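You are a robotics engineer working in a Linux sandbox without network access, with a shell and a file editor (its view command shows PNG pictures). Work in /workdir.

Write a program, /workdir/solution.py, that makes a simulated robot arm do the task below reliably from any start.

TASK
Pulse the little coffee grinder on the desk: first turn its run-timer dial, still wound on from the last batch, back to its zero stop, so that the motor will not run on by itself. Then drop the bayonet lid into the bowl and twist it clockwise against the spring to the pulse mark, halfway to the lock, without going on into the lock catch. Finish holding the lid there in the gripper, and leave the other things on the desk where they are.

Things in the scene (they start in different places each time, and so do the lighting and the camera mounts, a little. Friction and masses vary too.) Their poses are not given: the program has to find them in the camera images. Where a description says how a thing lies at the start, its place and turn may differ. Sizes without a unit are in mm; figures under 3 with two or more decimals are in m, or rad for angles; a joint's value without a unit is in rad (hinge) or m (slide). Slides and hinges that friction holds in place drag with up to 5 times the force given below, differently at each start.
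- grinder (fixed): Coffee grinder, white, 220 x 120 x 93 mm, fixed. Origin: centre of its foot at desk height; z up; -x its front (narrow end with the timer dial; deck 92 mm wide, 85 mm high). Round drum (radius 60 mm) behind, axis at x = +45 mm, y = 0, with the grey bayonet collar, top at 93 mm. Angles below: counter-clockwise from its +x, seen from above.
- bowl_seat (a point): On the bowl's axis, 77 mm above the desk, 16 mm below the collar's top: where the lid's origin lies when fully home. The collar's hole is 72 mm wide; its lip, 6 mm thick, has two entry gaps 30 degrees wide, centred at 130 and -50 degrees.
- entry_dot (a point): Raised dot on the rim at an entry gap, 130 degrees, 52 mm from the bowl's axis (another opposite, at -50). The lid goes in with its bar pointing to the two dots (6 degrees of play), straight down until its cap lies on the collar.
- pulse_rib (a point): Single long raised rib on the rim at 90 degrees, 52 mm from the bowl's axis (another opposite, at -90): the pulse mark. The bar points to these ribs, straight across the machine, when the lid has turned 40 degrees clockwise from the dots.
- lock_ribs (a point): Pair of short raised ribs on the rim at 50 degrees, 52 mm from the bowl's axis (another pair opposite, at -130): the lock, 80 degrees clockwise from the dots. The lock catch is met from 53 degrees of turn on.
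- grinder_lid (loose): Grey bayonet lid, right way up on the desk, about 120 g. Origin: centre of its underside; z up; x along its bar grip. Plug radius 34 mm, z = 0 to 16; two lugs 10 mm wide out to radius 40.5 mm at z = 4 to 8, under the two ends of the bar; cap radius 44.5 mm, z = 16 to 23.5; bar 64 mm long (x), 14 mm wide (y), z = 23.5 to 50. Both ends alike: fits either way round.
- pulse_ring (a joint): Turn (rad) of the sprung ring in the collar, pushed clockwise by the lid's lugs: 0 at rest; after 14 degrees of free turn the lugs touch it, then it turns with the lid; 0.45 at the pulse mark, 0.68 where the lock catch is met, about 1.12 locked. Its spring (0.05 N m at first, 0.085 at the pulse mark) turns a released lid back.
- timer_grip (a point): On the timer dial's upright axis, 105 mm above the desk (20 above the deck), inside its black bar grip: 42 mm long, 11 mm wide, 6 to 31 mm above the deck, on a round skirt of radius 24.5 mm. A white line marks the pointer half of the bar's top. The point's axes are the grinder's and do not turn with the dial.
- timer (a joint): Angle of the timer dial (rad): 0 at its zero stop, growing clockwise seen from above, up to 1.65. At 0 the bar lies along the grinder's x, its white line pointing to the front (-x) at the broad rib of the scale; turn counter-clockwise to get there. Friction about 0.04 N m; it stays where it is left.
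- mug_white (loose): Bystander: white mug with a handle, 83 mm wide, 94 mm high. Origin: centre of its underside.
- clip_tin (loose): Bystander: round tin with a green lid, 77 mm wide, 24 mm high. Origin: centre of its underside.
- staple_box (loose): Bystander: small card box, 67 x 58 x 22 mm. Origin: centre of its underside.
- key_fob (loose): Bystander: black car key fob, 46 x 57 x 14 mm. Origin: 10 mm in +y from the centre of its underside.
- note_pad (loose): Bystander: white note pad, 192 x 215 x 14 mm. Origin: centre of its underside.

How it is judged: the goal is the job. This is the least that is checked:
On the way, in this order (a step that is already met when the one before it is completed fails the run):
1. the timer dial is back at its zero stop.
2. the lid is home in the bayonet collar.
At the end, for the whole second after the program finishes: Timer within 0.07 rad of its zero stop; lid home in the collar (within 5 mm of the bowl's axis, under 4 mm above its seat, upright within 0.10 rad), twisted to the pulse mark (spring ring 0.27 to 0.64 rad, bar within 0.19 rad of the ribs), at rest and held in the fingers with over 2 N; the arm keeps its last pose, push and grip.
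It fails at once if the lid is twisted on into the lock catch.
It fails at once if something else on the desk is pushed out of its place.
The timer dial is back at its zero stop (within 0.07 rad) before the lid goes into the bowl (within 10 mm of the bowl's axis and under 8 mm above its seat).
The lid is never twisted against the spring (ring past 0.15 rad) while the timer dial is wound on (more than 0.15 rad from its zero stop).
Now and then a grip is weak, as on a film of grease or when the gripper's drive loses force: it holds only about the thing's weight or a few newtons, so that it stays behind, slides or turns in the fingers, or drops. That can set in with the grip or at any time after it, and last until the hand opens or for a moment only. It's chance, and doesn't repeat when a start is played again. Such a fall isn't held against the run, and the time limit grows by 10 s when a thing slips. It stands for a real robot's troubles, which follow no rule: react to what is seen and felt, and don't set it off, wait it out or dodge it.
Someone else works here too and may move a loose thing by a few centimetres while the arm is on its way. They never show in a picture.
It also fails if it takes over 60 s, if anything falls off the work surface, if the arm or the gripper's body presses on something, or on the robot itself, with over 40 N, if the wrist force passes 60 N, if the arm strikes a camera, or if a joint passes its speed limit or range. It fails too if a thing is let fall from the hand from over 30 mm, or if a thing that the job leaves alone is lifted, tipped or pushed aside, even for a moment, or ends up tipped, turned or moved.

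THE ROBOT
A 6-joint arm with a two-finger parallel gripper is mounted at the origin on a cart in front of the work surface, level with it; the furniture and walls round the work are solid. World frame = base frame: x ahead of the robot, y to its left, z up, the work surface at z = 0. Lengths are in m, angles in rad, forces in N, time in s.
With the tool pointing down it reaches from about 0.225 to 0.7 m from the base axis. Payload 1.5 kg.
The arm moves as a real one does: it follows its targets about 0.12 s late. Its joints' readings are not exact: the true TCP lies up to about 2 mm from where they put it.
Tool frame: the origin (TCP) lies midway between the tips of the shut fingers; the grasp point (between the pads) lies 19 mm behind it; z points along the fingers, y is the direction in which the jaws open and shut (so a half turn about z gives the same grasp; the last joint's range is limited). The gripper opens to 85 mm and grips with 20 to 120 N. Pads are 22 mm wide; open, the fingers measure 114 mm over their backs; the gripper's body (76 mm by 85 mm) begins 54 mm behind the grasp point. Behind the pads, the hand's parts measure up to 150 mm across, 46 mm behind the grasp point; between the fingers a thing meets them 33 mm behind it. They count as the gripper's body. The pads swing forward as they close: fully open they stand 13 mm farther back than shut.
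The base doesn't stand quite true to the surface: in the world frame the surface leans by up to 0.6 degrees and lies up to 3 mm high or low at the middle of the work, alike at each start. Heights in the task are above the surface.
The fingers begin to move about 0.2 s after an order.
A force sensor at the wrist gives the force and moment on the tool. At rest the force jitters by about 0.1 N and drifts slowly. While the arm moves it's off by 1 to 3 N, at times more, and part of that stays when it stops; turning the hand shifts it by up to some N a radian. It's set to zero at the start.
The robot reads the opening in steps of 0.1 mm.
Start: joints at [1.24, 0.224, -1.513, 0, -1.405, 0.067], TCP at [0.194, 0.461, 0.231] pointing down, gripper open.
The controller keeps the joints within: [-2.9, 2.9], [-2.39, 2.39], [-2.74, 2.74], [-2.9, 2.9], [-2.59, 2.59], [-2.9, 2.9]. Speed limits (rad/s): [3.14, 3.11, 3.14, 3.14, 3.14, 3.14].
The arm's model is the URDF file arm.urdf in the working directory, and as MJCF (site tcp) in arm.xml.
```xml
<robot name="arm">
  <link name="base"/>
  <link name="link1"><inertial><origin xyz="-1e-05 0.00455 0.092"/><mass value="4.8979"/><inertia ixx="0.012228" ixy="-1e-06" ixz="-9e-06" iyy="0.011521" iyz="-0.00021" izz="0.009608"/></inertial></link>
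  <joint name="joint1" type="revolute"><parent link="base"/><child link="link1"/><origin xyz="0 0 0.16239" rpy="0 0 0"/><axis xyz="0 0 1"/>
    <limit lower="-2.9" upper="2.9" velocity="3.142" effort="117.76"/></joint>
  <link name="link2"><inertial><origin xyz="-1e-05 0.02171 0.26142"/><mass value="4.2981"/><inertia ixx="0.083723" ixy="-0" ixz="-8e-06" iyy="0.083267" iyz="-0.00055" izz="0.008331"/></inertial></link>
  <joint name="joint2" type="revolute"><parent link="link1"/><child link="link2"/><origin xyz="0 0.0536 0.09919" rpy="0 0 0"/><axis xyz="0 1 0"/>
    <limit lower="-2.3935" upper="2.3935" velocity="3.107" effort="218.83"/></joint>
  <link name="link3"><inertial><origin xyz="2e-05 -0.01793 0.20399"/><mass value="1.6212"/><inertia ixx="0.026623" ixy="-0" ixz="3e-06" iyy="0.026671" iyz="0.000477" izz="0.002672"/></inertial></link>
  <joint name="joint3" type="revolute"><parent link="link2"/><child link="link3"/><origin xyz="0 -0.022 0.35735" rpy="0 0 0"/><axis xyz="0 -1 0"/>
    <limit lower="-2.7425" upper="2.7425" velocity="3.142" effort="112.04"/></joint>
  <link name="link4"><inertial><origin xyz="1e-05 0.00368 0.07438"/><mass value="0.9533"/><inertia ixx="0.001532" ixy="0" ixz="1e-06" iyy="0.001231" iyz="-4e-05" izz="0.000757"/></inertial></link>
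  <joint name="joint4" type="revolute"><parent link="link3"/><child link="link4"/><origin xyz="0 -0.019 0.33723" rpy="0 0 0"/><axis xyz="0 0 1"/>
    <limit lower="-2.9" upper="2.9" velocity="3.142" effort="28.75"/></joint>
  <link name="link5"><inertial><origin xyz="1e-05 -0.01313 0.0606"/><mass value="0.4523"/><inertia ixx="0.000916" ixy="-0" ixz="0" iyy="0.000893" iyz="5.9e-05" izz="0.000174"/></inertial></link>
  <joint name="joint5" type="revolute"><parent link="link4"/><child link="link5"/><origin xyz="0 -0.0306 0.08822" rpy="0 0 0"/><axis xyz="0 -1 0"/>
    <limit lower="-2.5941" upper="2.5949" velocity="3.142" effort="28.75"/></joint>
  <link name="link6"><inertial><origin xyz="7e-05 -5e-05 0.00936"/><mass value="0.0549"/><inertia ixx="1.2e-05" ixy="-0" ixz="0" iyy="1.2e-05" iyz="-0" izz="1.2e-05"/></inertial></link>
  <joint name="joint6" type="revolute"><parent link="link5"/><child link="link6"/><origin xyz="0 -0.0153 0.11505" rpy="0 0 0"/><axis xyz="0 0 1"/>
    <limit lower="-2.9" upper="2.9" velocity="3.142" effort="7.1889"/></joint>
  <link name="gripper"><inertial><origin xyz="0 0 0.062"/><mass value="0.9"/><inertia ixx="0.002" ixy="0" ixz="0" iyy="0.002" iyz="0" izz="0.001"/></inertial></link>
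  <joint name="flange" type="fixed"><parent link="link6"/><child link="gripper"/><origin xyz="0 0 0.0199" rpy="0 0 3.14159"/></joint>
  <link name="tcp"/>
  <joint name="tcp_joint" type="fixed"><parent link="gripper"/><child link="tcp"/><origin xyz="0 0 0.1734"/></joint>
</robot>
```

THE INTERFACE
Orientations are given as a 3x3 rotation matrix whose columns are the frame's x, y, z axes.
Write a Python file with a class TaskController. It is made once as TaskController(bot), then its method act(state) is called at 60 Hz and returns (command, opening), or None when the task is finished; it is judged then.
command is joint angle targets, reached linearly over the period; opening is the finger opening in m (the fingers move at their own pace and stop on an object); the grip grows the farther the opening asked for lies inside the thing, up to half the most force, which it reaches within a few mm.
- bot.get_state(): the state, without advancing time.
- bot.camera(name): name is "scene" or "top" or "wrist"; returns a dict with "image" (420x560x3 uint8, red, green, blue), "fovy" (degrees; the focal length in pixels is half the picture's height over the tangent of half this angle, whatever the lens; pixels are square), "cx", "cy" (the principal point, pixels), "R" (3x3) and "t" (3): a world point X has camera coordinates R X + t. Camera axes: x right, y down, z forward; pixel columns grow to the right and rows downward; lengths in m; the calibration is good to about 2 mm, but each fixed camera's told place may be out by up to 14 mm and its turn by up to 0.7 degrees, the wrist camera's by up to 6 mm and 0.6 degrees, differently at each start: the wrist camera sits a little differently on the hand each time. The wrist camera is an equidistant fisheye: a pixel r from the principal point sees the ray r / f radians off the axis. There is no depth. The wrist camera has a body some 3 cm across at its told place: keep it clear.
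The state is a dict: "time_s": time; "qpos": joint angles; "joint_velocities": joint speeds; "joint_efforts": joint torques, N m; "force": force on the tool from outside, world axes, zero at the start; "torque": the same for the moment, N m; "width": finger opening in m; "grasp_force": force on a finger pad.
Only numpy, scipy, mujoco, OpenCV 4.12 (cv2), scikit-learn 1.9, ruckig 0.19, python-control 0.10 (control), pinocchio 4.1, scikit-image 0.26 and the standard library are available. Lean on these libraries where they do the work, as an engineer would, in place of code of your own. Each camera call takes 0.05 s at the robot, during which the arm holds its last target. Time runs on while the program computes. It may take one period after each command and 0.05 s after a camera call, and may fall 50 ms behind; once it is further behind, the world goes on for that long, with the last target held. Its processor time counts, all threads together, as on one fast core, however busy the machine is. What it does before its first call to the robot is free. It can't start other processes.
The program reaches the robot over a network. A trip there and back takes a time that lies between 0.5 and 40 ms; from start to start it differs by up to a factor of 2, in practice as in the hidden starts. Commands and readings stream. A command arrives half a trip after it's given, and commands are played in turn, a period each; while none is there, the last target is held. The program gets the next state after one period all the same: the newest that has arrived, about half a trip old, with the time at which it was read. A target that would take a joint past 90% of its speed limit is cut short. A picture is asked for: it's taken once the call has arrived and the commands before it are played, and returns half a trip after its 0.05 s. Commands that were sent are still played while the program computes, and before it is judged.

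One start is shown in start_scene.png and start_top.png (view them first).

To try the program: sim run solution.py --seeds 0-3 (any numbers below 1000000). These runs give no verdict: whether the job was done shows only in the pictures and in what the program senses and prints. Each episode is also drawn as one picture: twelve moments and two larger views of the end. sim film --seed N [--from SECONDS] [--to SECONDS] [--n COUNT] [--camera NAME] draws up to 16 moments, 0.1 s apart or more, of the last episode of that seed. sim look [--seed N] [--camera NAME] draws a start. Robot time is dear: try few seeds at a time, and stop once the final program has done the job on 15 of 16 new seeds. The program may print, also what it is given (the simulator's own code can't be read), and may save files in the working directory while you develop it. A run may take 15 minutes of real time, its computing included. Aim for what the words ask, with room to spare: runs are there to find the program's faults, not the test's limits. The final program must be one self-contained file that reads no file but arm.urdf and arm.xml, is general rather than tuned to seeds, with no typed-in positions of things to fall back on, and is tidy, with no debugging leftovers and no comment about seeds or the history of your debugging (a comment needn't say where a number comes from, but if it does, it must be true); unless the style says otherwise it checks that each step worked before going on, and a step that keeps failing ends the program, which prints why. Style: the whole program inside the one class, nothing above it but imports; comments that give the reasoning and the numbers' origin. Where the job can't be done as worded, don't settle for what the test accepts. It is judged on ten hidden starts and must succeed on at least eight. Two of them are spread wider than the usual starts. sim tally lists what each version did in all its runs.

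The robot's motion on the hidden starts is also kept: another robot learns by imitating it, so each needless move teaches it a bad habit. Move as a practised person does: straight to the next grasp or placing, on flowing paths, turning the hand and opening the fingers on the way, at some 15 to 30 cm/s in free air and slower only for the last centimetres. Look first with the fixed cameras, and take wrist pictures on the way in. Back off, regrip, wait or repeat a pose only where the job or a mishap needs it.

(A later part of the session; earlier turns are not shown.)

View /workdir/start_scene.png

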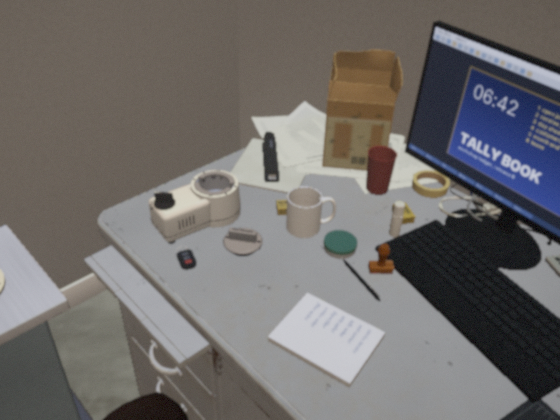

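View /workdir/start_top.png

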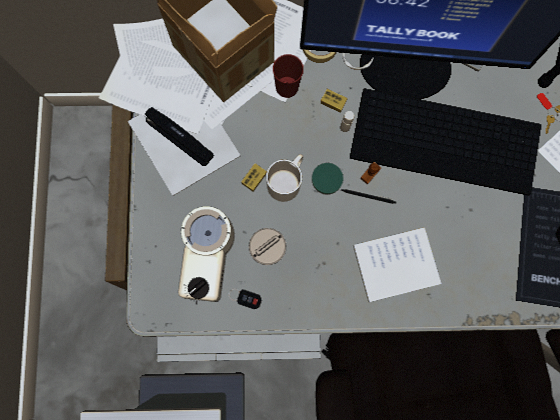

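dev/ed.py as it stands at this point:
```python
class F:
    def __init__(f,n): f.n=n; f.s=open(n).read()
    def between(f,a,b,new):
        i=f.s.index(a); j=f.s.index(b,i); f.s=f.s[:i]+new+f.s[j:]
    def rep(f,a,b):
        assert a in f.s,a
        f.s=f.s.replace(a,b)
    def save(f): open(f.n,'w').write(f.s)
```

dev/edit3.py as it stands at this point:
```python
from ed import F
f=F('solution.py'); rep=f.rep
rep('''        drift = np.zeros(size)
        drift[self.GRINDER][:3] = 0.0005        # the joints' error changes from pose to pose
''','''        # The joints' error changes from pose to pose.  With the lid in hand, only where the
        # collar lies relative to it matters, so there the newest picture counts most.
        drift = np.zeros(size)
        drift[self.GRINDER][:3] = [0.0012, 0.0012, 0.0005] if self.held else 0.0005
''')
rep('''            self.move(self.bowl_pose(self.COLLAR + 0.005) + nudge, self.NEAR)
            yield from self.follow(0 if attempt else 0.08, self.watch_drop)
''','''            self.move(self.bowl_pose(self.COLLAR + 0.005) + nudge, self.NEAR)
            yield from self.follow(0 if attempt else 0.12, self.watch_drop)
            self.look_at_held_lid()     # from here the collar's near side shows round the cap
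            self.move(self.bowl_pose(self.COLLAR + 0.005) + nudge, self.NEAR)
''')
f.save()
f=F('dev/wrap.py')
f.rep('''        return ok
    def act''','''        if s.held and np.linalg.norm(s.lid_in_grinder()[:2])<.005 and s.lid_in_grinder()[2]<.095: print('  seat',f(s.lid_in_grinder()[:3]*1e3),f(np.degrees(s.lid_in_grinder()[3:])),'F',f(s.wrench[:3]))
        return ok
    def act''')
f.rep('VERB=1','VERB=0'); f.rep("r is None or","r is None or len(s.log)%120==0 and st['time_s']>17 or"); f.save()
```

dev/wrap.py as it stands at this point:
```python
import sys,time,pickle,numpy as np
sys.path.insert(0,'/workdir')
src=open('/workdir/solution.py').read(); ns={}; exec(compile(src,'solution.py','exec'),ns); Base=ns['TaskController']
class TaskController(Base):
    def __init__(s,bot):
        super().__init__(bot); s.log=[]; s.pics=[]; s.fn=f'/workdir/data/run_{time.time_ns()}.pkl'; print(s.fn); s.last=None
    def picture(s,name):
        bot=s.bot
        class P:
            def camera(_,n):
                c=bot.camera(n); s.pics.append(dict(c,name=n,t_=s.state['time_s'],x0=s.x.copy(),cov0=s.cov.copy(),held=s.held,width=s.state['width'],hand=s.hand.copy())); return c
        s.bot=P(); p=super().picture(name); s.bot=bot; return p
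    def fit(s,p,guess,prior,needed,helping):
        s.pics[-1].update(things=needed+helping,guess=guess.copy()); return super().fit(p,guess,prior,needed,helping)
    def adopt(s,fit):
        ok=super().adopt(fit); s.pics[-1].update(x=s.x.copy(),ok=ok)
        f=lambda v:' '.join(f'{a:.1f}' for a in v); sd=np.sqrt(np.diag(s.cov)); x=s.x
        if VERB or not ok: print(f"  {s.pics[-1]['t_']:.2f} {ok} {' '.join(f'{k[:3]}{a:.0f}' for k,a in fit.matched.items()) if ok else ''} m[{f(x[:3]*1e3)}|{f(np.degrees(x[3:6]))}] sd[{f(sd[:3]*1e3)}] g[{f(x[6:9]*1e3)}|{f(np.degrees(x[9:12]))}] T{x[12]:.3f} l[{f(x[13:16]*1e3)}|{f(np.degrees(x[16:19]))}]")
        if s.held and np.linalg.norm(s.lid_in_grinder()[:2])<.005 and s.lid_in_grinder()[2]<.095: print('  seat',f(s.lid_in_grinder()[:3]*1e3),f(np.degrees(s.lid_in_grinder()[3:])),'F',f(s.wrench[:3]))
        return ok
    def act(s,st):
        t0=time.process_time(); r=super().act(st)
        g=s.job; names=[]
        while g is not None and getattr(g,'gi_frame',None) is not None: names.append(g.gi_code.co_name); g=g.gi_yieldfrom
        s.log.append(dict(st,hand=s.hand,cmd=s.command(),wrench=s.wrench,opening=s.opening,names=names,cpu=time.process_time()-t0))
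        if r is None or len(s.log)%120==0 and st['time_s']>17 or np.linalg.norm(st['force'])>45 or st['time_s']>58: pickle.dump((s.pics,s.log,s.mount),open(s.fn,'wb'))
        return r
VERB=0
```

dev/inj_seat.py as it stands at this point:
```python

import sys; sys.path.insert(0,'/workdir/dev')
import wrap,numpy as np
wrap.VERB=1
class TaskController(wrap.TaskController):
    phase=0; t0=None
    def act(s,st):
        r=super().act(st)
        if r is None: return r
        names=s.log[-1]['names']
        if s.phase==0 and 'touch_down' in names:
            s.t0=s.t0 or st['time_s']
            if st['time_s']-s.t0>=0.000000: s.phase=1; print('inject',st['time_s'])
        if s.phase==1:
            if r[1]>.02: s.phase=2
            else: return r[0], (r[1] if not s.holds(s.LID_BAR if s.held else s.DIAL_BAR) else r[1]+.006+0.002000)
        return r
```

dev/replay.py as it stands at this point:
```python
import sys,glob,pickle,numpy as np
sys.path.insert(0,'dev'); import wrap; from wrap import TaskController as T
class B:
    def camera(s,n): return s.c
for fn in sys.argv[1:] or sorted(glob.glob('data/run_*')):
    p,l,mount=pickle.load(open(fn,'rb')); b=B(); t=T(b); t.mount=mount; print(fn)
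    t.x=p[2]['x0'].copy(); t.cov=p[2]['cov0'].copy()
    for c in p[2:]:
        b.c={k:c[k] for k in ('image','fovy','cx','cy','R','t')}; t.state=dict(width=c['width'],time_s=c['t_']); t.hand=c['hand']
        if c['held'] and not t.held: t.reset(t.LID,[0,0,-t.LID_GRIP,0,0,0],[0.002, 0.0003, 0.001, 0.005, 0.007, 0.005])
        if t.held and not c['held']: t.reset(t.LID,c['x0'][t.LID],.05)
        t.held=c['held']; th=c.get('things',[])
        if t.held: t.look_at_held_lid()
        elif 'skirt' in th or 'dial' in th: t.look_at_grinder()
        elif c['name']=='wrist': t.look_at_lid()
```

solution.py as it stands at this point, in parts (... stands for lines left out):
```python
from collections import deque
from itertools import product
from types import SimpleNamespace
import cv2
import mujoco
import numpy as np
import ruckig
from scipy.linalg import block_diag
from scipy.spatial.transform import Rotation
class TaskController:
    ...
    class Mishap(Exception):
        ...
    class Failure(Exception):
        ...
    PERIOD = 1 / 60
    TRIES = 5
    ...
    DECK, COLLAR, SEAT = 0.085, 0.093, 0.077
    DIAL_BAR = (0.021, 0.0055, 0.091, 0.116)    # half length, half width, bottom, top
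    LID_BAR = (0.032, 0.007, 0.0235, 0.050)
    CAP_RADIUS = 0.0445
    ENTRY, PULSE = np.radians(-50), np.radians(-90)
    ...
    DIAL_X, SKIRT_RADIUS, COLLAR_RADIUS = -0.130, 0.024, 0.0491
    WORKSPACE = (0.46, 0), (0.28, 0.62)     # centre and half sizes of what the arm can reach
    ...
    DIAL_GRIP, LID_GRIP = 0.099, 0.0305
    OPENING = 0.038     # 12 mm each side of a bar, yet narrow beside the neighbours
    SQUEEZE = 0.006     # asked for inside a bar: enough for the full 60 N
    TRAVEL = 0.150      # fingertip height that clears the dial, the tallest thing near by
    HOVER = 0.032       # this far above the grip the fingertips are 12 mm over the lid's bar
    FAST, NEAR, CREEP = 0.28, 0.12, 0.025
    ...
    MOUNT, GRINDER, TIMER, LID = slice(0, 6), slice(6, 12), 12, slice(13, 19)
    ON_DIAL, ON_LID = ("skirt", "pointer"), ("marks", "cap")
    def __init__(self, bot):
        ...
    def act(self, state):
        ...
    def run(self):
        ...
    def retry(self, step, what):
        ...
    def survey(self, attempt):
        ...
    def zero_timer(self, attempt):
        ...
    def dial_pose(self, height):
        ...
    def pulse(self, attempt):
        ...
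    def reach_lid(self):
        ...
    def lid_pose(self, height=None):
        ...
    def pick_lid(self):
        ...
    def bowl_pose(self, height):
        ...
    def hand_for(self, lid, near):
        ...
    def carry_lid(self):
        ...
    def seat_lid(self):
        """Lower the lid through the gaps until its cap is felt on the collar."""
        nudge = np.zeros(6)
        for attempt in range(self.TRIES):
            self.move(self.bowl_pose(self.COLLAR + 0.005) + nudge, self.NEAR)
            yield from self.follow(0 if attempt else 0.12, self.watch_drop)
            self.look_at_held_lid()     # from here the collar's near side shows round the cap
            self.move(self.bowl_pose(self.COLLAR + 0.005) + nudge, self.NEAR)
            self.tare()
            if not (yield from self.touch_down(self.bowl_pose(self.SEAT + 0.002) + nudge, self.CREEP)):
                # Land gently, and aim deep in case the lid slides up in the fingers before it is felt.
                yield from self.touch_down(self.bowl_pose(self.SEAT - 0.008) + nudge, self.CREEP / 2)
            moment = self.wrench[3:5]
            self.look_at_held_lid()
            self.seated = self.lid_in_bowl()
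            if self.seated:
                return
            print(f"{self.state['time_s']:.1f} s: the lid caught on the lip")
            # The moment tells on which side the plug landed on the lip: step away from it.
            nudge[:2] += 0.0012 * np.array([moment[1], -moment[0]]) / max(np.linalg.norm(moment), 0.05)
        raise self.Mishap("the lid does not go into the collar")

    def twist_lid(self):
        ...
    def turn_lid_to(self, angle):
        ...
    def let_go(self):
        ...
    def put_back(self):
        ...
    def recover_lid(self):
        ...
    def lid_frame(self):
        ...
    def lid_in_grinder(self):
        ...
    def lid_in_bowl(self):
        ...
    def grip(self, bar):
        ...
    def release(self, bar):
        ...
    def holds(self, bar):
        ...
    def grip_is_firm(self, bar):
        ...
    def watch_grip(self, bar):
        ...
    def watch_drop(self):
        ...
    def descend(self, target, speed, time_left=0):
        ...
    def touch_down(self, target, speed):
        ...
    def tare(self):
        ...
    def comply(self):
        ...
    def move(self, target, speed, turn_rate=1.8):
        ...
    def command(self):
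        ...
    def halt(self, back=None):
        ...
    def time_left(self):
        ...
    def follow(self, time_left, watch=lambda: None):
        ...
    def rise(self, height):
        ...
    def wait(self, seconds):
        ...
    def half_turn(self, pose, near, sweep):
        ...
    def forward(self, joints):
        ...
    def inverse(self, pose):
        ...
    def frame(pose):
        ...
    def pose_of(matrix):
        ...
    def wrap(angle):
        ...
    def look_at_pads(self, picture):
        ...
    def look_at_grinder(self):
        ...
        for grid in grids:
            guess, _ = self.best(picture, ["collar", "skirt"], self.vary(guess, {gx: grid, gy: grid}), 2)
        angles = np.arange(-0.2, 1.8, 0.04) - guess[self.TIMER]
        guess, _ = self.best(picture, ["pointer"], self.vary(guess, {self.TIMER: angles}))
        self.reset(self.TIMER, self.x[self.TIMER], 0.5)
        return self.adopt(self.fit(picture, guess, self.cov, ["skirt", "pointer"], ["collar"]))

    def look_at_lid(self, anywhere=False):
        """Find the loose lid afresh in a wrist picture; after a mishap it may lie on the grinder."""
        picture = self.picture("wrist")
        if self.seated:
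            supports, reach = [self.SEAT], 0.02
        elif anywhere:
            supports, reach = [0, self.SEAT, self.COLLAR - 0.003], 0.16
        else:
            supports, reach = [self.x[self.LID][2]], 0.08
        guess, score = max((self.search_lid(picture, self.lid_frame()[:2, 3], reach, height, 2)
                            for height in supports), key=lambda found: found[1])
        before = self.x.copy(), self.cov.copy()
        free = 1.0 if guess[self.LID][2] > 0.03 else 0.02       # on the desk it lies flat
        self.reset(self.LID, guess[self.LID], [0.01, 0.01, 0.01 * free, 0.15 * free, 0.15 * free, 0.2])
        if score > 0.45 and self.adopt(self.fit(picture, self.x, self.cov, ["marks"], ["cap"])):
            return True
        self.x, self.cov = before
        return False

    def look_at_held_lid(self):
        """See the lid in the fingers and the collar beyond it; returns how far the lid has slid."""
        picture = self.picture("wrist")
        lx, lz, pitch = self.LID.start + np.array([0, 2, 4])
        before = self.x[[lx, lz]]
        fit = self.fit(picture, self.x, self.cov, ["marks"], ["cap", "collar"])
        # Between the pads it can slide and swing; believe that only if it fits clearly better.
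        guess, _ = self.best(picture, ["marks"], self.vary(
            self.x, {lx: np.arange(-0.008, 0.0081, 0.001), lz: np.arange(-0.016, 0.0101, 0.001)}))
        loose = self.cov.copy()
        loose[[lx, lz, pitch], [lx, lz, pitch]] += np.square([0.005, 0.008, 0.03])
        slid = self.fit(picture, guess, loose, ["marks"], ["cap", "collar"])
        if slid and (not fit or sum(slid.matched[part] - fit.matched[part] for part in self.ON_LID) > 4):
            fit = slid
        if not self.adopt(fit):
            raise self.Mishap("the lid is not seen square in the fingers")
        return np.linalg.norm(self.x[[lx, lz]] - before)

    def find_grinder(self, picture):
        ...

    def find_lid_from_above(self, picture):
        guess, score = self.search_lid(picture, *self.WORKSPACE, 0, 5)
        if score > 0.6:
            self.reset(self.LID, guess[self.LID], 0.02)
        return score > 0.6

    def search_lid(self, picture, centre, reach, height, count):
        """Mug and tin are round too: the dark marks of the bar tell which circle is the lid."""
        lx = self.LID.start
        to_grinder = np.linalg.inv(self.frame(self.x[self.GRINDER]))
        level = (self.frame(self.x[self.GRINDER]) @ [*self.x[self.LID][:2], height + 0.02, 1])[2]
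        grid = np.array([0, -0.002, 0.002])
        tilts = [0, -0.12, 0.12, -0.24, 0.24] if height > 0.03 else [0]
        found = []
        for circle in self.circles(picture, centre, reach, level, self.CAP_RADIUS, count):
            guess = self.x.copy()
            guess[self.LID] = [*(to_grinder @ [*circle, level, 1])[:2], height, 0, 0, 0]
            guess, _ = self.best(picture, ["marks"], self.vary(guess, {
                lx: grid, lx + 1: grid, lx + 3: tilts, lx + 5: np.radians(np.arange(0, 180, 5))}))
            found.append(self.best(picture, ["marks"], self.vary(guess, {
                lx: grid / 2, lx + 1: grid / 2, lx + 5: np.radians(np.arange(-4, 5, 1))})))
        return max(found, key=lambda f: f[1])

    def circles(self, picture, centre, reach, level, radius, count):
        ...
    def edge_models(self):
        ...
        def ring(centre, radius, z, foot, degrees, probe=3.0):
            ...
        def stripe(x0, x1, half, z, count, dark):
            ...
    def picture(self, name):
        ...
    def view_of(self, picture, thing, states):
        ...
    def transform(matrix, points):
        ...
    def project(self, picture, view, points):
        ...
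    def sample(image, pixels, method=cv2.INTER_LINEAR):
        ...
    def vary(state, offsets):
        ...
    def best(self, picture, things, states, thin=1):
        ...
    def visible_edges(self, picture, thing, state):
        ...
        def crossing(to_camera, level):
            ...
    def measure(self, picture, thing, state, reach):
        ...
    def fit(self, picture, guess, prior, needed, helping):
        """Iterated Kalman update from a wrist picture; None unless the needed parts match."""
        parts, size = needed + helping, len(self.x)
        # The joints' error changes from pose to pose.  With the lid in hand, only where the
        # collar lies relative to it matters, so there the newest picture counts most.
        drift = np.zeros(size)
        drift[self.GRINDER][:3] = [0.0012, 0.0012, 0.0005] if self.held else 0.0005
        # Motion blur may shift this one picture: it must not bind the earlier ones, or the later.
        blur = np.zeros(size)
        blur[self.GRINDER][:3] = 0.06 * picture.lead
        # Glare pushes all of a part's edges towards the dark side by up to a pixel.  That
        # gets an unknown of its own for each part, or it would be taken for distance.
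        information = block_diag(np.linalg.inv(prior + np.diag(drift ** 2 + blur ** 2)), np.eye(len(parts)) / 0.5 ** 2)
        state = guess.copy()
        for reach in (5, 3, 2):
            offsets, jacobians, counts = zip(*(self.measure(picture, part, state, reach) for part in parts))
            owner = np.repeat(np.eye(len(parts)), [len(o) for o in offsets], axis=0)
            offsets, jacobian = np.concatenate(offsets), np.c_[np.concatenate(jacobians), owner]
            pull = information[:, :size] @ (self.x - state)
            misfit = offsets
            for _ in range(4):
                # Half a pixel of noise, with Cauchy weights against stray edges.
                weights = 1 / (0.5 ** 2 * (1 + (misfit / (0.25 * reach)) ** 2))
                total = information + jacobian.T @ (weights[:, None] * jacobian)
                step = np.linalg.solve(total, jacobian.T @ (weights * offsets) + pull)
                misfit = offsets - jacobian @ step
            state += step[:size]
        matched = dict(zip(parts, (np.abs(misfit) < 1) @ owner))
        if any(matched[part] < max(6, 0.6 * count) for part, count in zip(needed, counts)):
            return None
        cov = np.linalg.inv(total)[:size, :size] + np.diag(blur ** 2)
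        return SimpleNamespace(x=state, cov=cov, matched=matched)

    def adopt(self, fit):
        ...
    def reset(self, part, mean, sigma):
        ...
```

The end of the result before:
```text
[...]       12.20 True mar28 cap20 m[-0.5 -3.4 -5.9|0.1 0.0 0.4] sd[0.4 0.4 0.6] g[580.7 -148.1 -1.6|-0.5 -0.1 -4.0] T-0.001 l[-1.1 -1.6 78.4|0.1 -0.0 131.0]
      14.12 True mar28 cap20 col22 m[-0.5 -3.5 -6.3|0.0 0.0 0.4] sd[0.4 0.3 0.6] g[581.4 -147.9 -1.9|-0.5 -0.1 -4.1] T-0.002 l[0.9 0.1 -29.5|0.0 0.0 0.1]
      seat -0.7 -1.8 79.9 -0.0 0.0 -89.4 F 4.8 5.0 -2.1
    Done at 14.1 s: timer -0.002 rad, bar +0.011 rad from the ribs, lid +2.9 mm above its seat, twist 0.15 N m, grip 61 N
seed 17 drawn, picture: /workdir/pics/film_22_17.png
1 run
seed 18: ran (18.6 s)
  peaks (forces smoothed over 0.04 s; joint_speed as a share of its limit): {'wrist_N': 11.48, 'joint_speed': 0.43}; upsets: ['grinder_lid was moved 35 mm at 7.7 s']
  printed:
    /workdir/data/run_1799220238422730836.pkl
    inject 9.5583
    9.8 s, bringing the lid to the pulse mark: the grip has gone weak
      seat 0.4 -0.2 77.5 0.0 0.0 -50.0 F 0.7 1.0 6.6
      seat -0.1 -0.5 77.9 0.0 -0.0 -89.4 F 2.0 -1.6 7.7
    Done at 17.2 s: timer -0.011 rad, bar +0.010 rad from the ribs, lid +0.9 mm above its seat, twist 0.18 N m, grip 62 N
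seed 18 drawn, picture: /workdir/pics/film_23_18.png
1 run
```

```bash
cd /workdir; cat > dev/edit7.py <<'E'
from ed import F
f=F('solution.py'); rep=f.rep
f.between('''        # Between the pads it can slide''','''        if not self.adopt(fit):
            raise self.Mishap("the lid is not seen''','''        if not fit or fit.share["marks"] < 0.95:
            # Between the pads it can slide and swing.  A slide along the line of sight shows
            # little, so fit from several depths, and believe it only if it is clearly better.
            loose = self.cov.copy()
            loose[[lx, lz, pitch], [lx, lz, pitch]] += np.square([0.005, 0.008, 0.03])
            bar = fit.share["marks"] + fit.share["cap"] + 0.2 if fit else 0
            for depth in np.arange(-0.046, -0.021, 0.004):
                guess, _ = self.best(picture, ["marks"], self.vary(
                    self.x, {lx: np.arange(-0.008, 0.0081, 0.001), lz: [depth - self.x[lz]]}))
                slid = self.fit(picture, guess, loose, ["marks"], ["cap", "collar"])
                if slid and slid.share["marks"] + slid.share["cap"] > bar:
                    fit, bar = slid, slid.share["marks"] + slid.share["cap"]
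''')
f.between('''        matched = dict(zip''','''        cov = np.linalg.inv(total)''','''        # The share of each part's visible edges that lie within a pixel of the model; a part
        # that shows under 10 of them cannot score in full.
        share = dict(zip(parts, (np.abs(misfit) < 1) @ owner / np.maximum(counts, 10)))
        if any(share[part] < 0.6 for part in needed):
            return None
''')
rep('matched=matched','share=share')
f.between('''        if self.seated:
            supports''','''        if score > 0.45''','''        height = self.x[self.LID][2]
        if self.seated:
            rests, reach = [(self.SEAT, False)], 0.02
        elif anywhere:      # heights to rest at, and whether it may lie askew there
            rests, reach = [(0, False), (self.SEAT, False), (self.COLLAR - 0.005, True)], 0.16
        else:
            rests, reach = [(height, self.askew)], 0.08
        guess, score, askew = max(((*self.search_lid(picture, self.lid_frame()[:2, 3], reach, *rest, 2), rest[1])
                                   for rest in rests), key=lambda found: found[1])
        before = self.x.copy(), self.cov.copy()
        play = [0.01, 0.15, 0.15] if askew else [0.0003, 0.003, 0.003]
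        self.reset(self.LID, guess[self.LID], [0.01, 0.01, *play, 0.2])
''')
f.save()
E
PYTHONPATH=dev python dev/edit7.py; grep -n "def look_at_lid" -A26 solution.py;  grep -n "def search_lid" -A20 solution.py
```

```text
574:    def look_at_lid(self, anywhere=False):
575-        """Find the loose lid afresh in a wrist picture; after a mishap it may lie on the grinder."""
576-        picture = self.picture("wrist")
577-        height = self.x[self.LID][2]
578-        if self.seated:
579-            rests, reach = [(self.SEAT, False)], 0.02
580-        elif anywhere:      # heights to rest at, and whether it may lie askew there
581-            rests, reach = [(0, False), (self.SEAT, False), (self.COLLAR - 0.005, True)], 0.16
582-        else:
583-            rests, reach = [(height, self.askew)], 0.08
584-        guess, score, askew = max(((*self.search_lid(picture, self.lid_frame()[:2, 3], reach, *rest, 2), rest[1])
585-                                   for rest in rests), key=lambda found: found[1])
586-        before = self.x.copy(), self.cov.copy()
587-        play = [0.01, 0.15, 0.15] if askew else [0.0003, 0.003, 0.003]
588-        self.reset(self.LID, guess[self.LID], [0.01, 0.01, *play, 0.2])
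589-        if score > 0.45 and self.adopt(self.fit(picture, self.x, self.cov, ["marks"], ["cap"])):
590-            return True
591-        self.x, self.cov = before
592-        return False
593-
594-    def look_at_held_lid(self):
595-        """See the lid in the fingers and the collar beyond it; returns how far the lid has slid."""
596-        picture = self.picture("wrist")
597-        lx, lz, pitch = self.LID.start + np.array([0, 2, 4])
598-        before = self.x[[lx, lz]]
599-        fit = self.fit(picture, self.x, self.cov, ["marks"], ["cap", "collar"])
600-        if not fit or fit.share["marks"] < 0.95:
647:    def search_lid(self, picture, centre, reach, height, count):
648-        """Mug and tin are round too: the dark marks of the bar tell which circle is the lid."""
649-        lx = self.LID.start
650-        to_grinder = np.linalg.inv(self.frame(self.x[self.GRINDER]))
651-        level = (self.frame(self.x[self.GRINDER]) @ [*self.x[self.LID][:2], height + 0.02, 1])[2]
652-        grid = np.array([0, -0.002, 0.002])
653-        tilts = [0, -0.12, 0.12, -0.24, 0.24] if height > 0.03 else [0]
654-        found = []
655-        for circle in self.circles(picture, centre, reach, level, self.CAP_RADIUS, count):
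656-            guess = self.x.copy()
657-            guess[self.LID] = [*(to_grinder @ [*circle, level, 1])[:2], height, 0, 0, 0]
658-            guess, _ = self.best(picture, ["marks"], self.vary(guess, {
659-                lx: grid, lx + 1: grid, lx + 3: tilts, lx + 5: np.radians(np.arange(0, 180, 5))}))
660-            found.append(self.best(picture, ["marks"], self.vary(guess, {
661-                lx: grid / 2, lx + 1: grid / 2, lx + 5: np.radians(np.arange(-4, 5, 1))})))
662-        return max(found, key=lambda f: f[1])
663-
664-    def circles(self, picture, centre, reach, level, radius, count):
665-        """The likeliest centres of a level circle, from edge directions in a plan view.
666-
667-        Directions are used, not brightness, as the lid can be the desk's own shade.
```

```bash
cd /workdir; cat > dev/edit8.py <<'E'
from ed import F
f=F('solution.py'); rep=f.rep
f.between('''        height = self.x[self.LID][2]
        if self.seated:''','''    def look_at_held_lid''','''        if self.seated:
            heights, reach = [self.SEAT], 0.02
        elif anywhere:      # on the desk, in the bowl, leaning on something, on the collar or deck
            heights, reach = [0, self.SEAT, 0.01, self.COLLAR - 0.005], 0.16
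        else:
            heights, reach = [self.x[self.LID][2]], 0.08
        before, centre, fits = (self.x, self.cov), self.lid_frame()[:2, 3], []
        for height in heights:
            askew = min(abs(height), abs(height - self.SEAT)) > 0.002
            guess, score = self.search_lid(picture, centre, reach, height, askew, 2)
            if score > 0.45:
                self.x, self.cov = guess, self.cov.copy()
                play = [0.01, 0.15, 0.15] if askew else [0.0003, 0.003, 0.003]
                self.reset(self.LID, guess[self.LID], [0.01, 0.01, *play, 0.2])
                fits.append(self.fit(picture, guess, self.cov, ["marks"], ["cap"]))
                self.x, self.cov = before
        return self.adopt(max(filter(None, fits), key=self.lid_match, default=None))

    @staticmethod
    def lid_match(fit):
        return fit.share["marks"] + fit.share["cap"]

''')
rep('bar = fit.share["marks"] + fit.share["cap"] + 0.2 if fit else 0','to_beat = self.lid_match(fit) + 0.2 if fit else 0')
rep('''slid.share["marks"] + slid.share["cap"] > bar:
                    fit, bar = slid, slid.share["marks"] + slid.share["cap"]''','''self.lid_match(slid) > to_beat:
                    fit, to_beat = slid, self.lid_match(slid)''')
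rep('reach, height, count):','reach, height, askew, count):'); rep('if height > 0.03 else [0]','if askew else [0]')
rep('*self.WORKSPACE, 0, 5)','*self.WORKSPACE, 0, False, 5)')
f.save()
f=F('dev/wrap.py'); f.rep("{a:.0f}' for k,a in fit.matched.items()","{a:.2f}' for k,a in fit.share.items()"); f.save()
f=F('dev/replay.py'); f.rep("class B","wrap.VERB=1\nclass B"); f.rep("t.hand=c['hand']","t.hand=t.goal=c['hand']"); f.rep("        if t.held and not c['held']: t.reset(t.LID,c['x0'][t.LID],.05)","        anyw=t.held and not c['held']\n        if anyw: t.reset(t.LID,c['x0'][t.LID],.05)"); f.rep("t.look_at_lid()","t.look_at_lid(anyw)"); f.save()
E
PYTHONPATH=dev python dev/edit8.py; python dev/replay.py data/run_1799220202494112488.pkl data/run_1799220218729903670.pkl data/run_1799220238422730836.pkl | grep mar | sed 's/m\[.*T/T/'; python dev/replay.py $(ls data/run_* | head -15) | grep -E "mar|False" | sed 's/m\[.*T/T/' | awk '{print $3}' | sort | uniq -c
```

```text
  7.11 True mar1.00 cap1.00 T0.000 l[-198.0 -269.3 -0.0|0.0 0.0 107.9]
  7.62 True mar1.00 cap1.00 T0.000 l[-197.9 -268.8 -0.1|0.0 0.1 107.9]
  8.93 True mar1.00 cap1.00 col0.00 T0.000 l[-0.4 0.1 -30.4|-0.0 0.0 -0.0]
  10.48 True mar1.00 cap0.81 col1.00 T0.000 l[-0.4 0.1 -30.4|-0.0 0.0 -0.0]
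  10.86 True mar1.00 cap0.90 col1.00 T0.001 l[-0.4 0.1 -30.4|-0.0 -0.0 -0.0]
  12.09 True mar1.00 cap1.00 col0.86 T0.001 l[-0.3 0.1 -30.4|-0.0 -0.0 -0.0]
      5 mar1.00
Traceback (most recent call last):
  File "/workdir/dev/replay.py", line 15, in <module>
    if t.held: t.look_at_held_lid()
               ~~~~~~~~~~~~~~~~~~^^
  File "solution.py", line 617, in look_at_held_lid
    if not self.adopt(fit):
           ~~~~~~~~~~^^^^^
  File "/workdir/dev/wrap.py", line 19, in adopt
    if s.held and np.linalg.norm(s.lid_in_grinder()[:2])<.005 and s.lid_in_grinder()[2]<.095: print('  seat',f(s.lid_in_grinder()[:3]*1e3),f(np.degrees(s.lid_in_grinder()[3:])),'F',f(s.wrench[:3]))
                                                                                                                                                                                       ^^^^^^^^
AttributeError: 'TaskController' object has no attribute 'wrench'. Did you mean: 'wrenches'?
Traceback (most recent call last):
  File "/workdir/dev/replay.py", line 15, in <module>
    if t.held: t.look_at_held_lid()
               ~~~~~~~~~~~~~~~~~~^^
  File "solution.py", line 617, in look_at_held_lid
    if not self.adopt(fit):
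           ~~~~~~~~~~^^^^^
  File "/workdir/dev/wrap.py", line 19, in adopt
    if s.held and np.linalg.norm(s.lid_in_grinder()[:2])<.005 and s.lid_in_grinder()[2]<.095: print('  seat',f(s.lid_in_grinder()[:3]*1e3),f(np.degrees(s.lid_in_grinder()[3:])),'F',f(s.wrench[:3]))
                                                                                                                                                                                       ^^^^^^^^
AttributeError: 'TaskController' object has no attribute 'wrench'. Did you mean: 'wrenches'?
```

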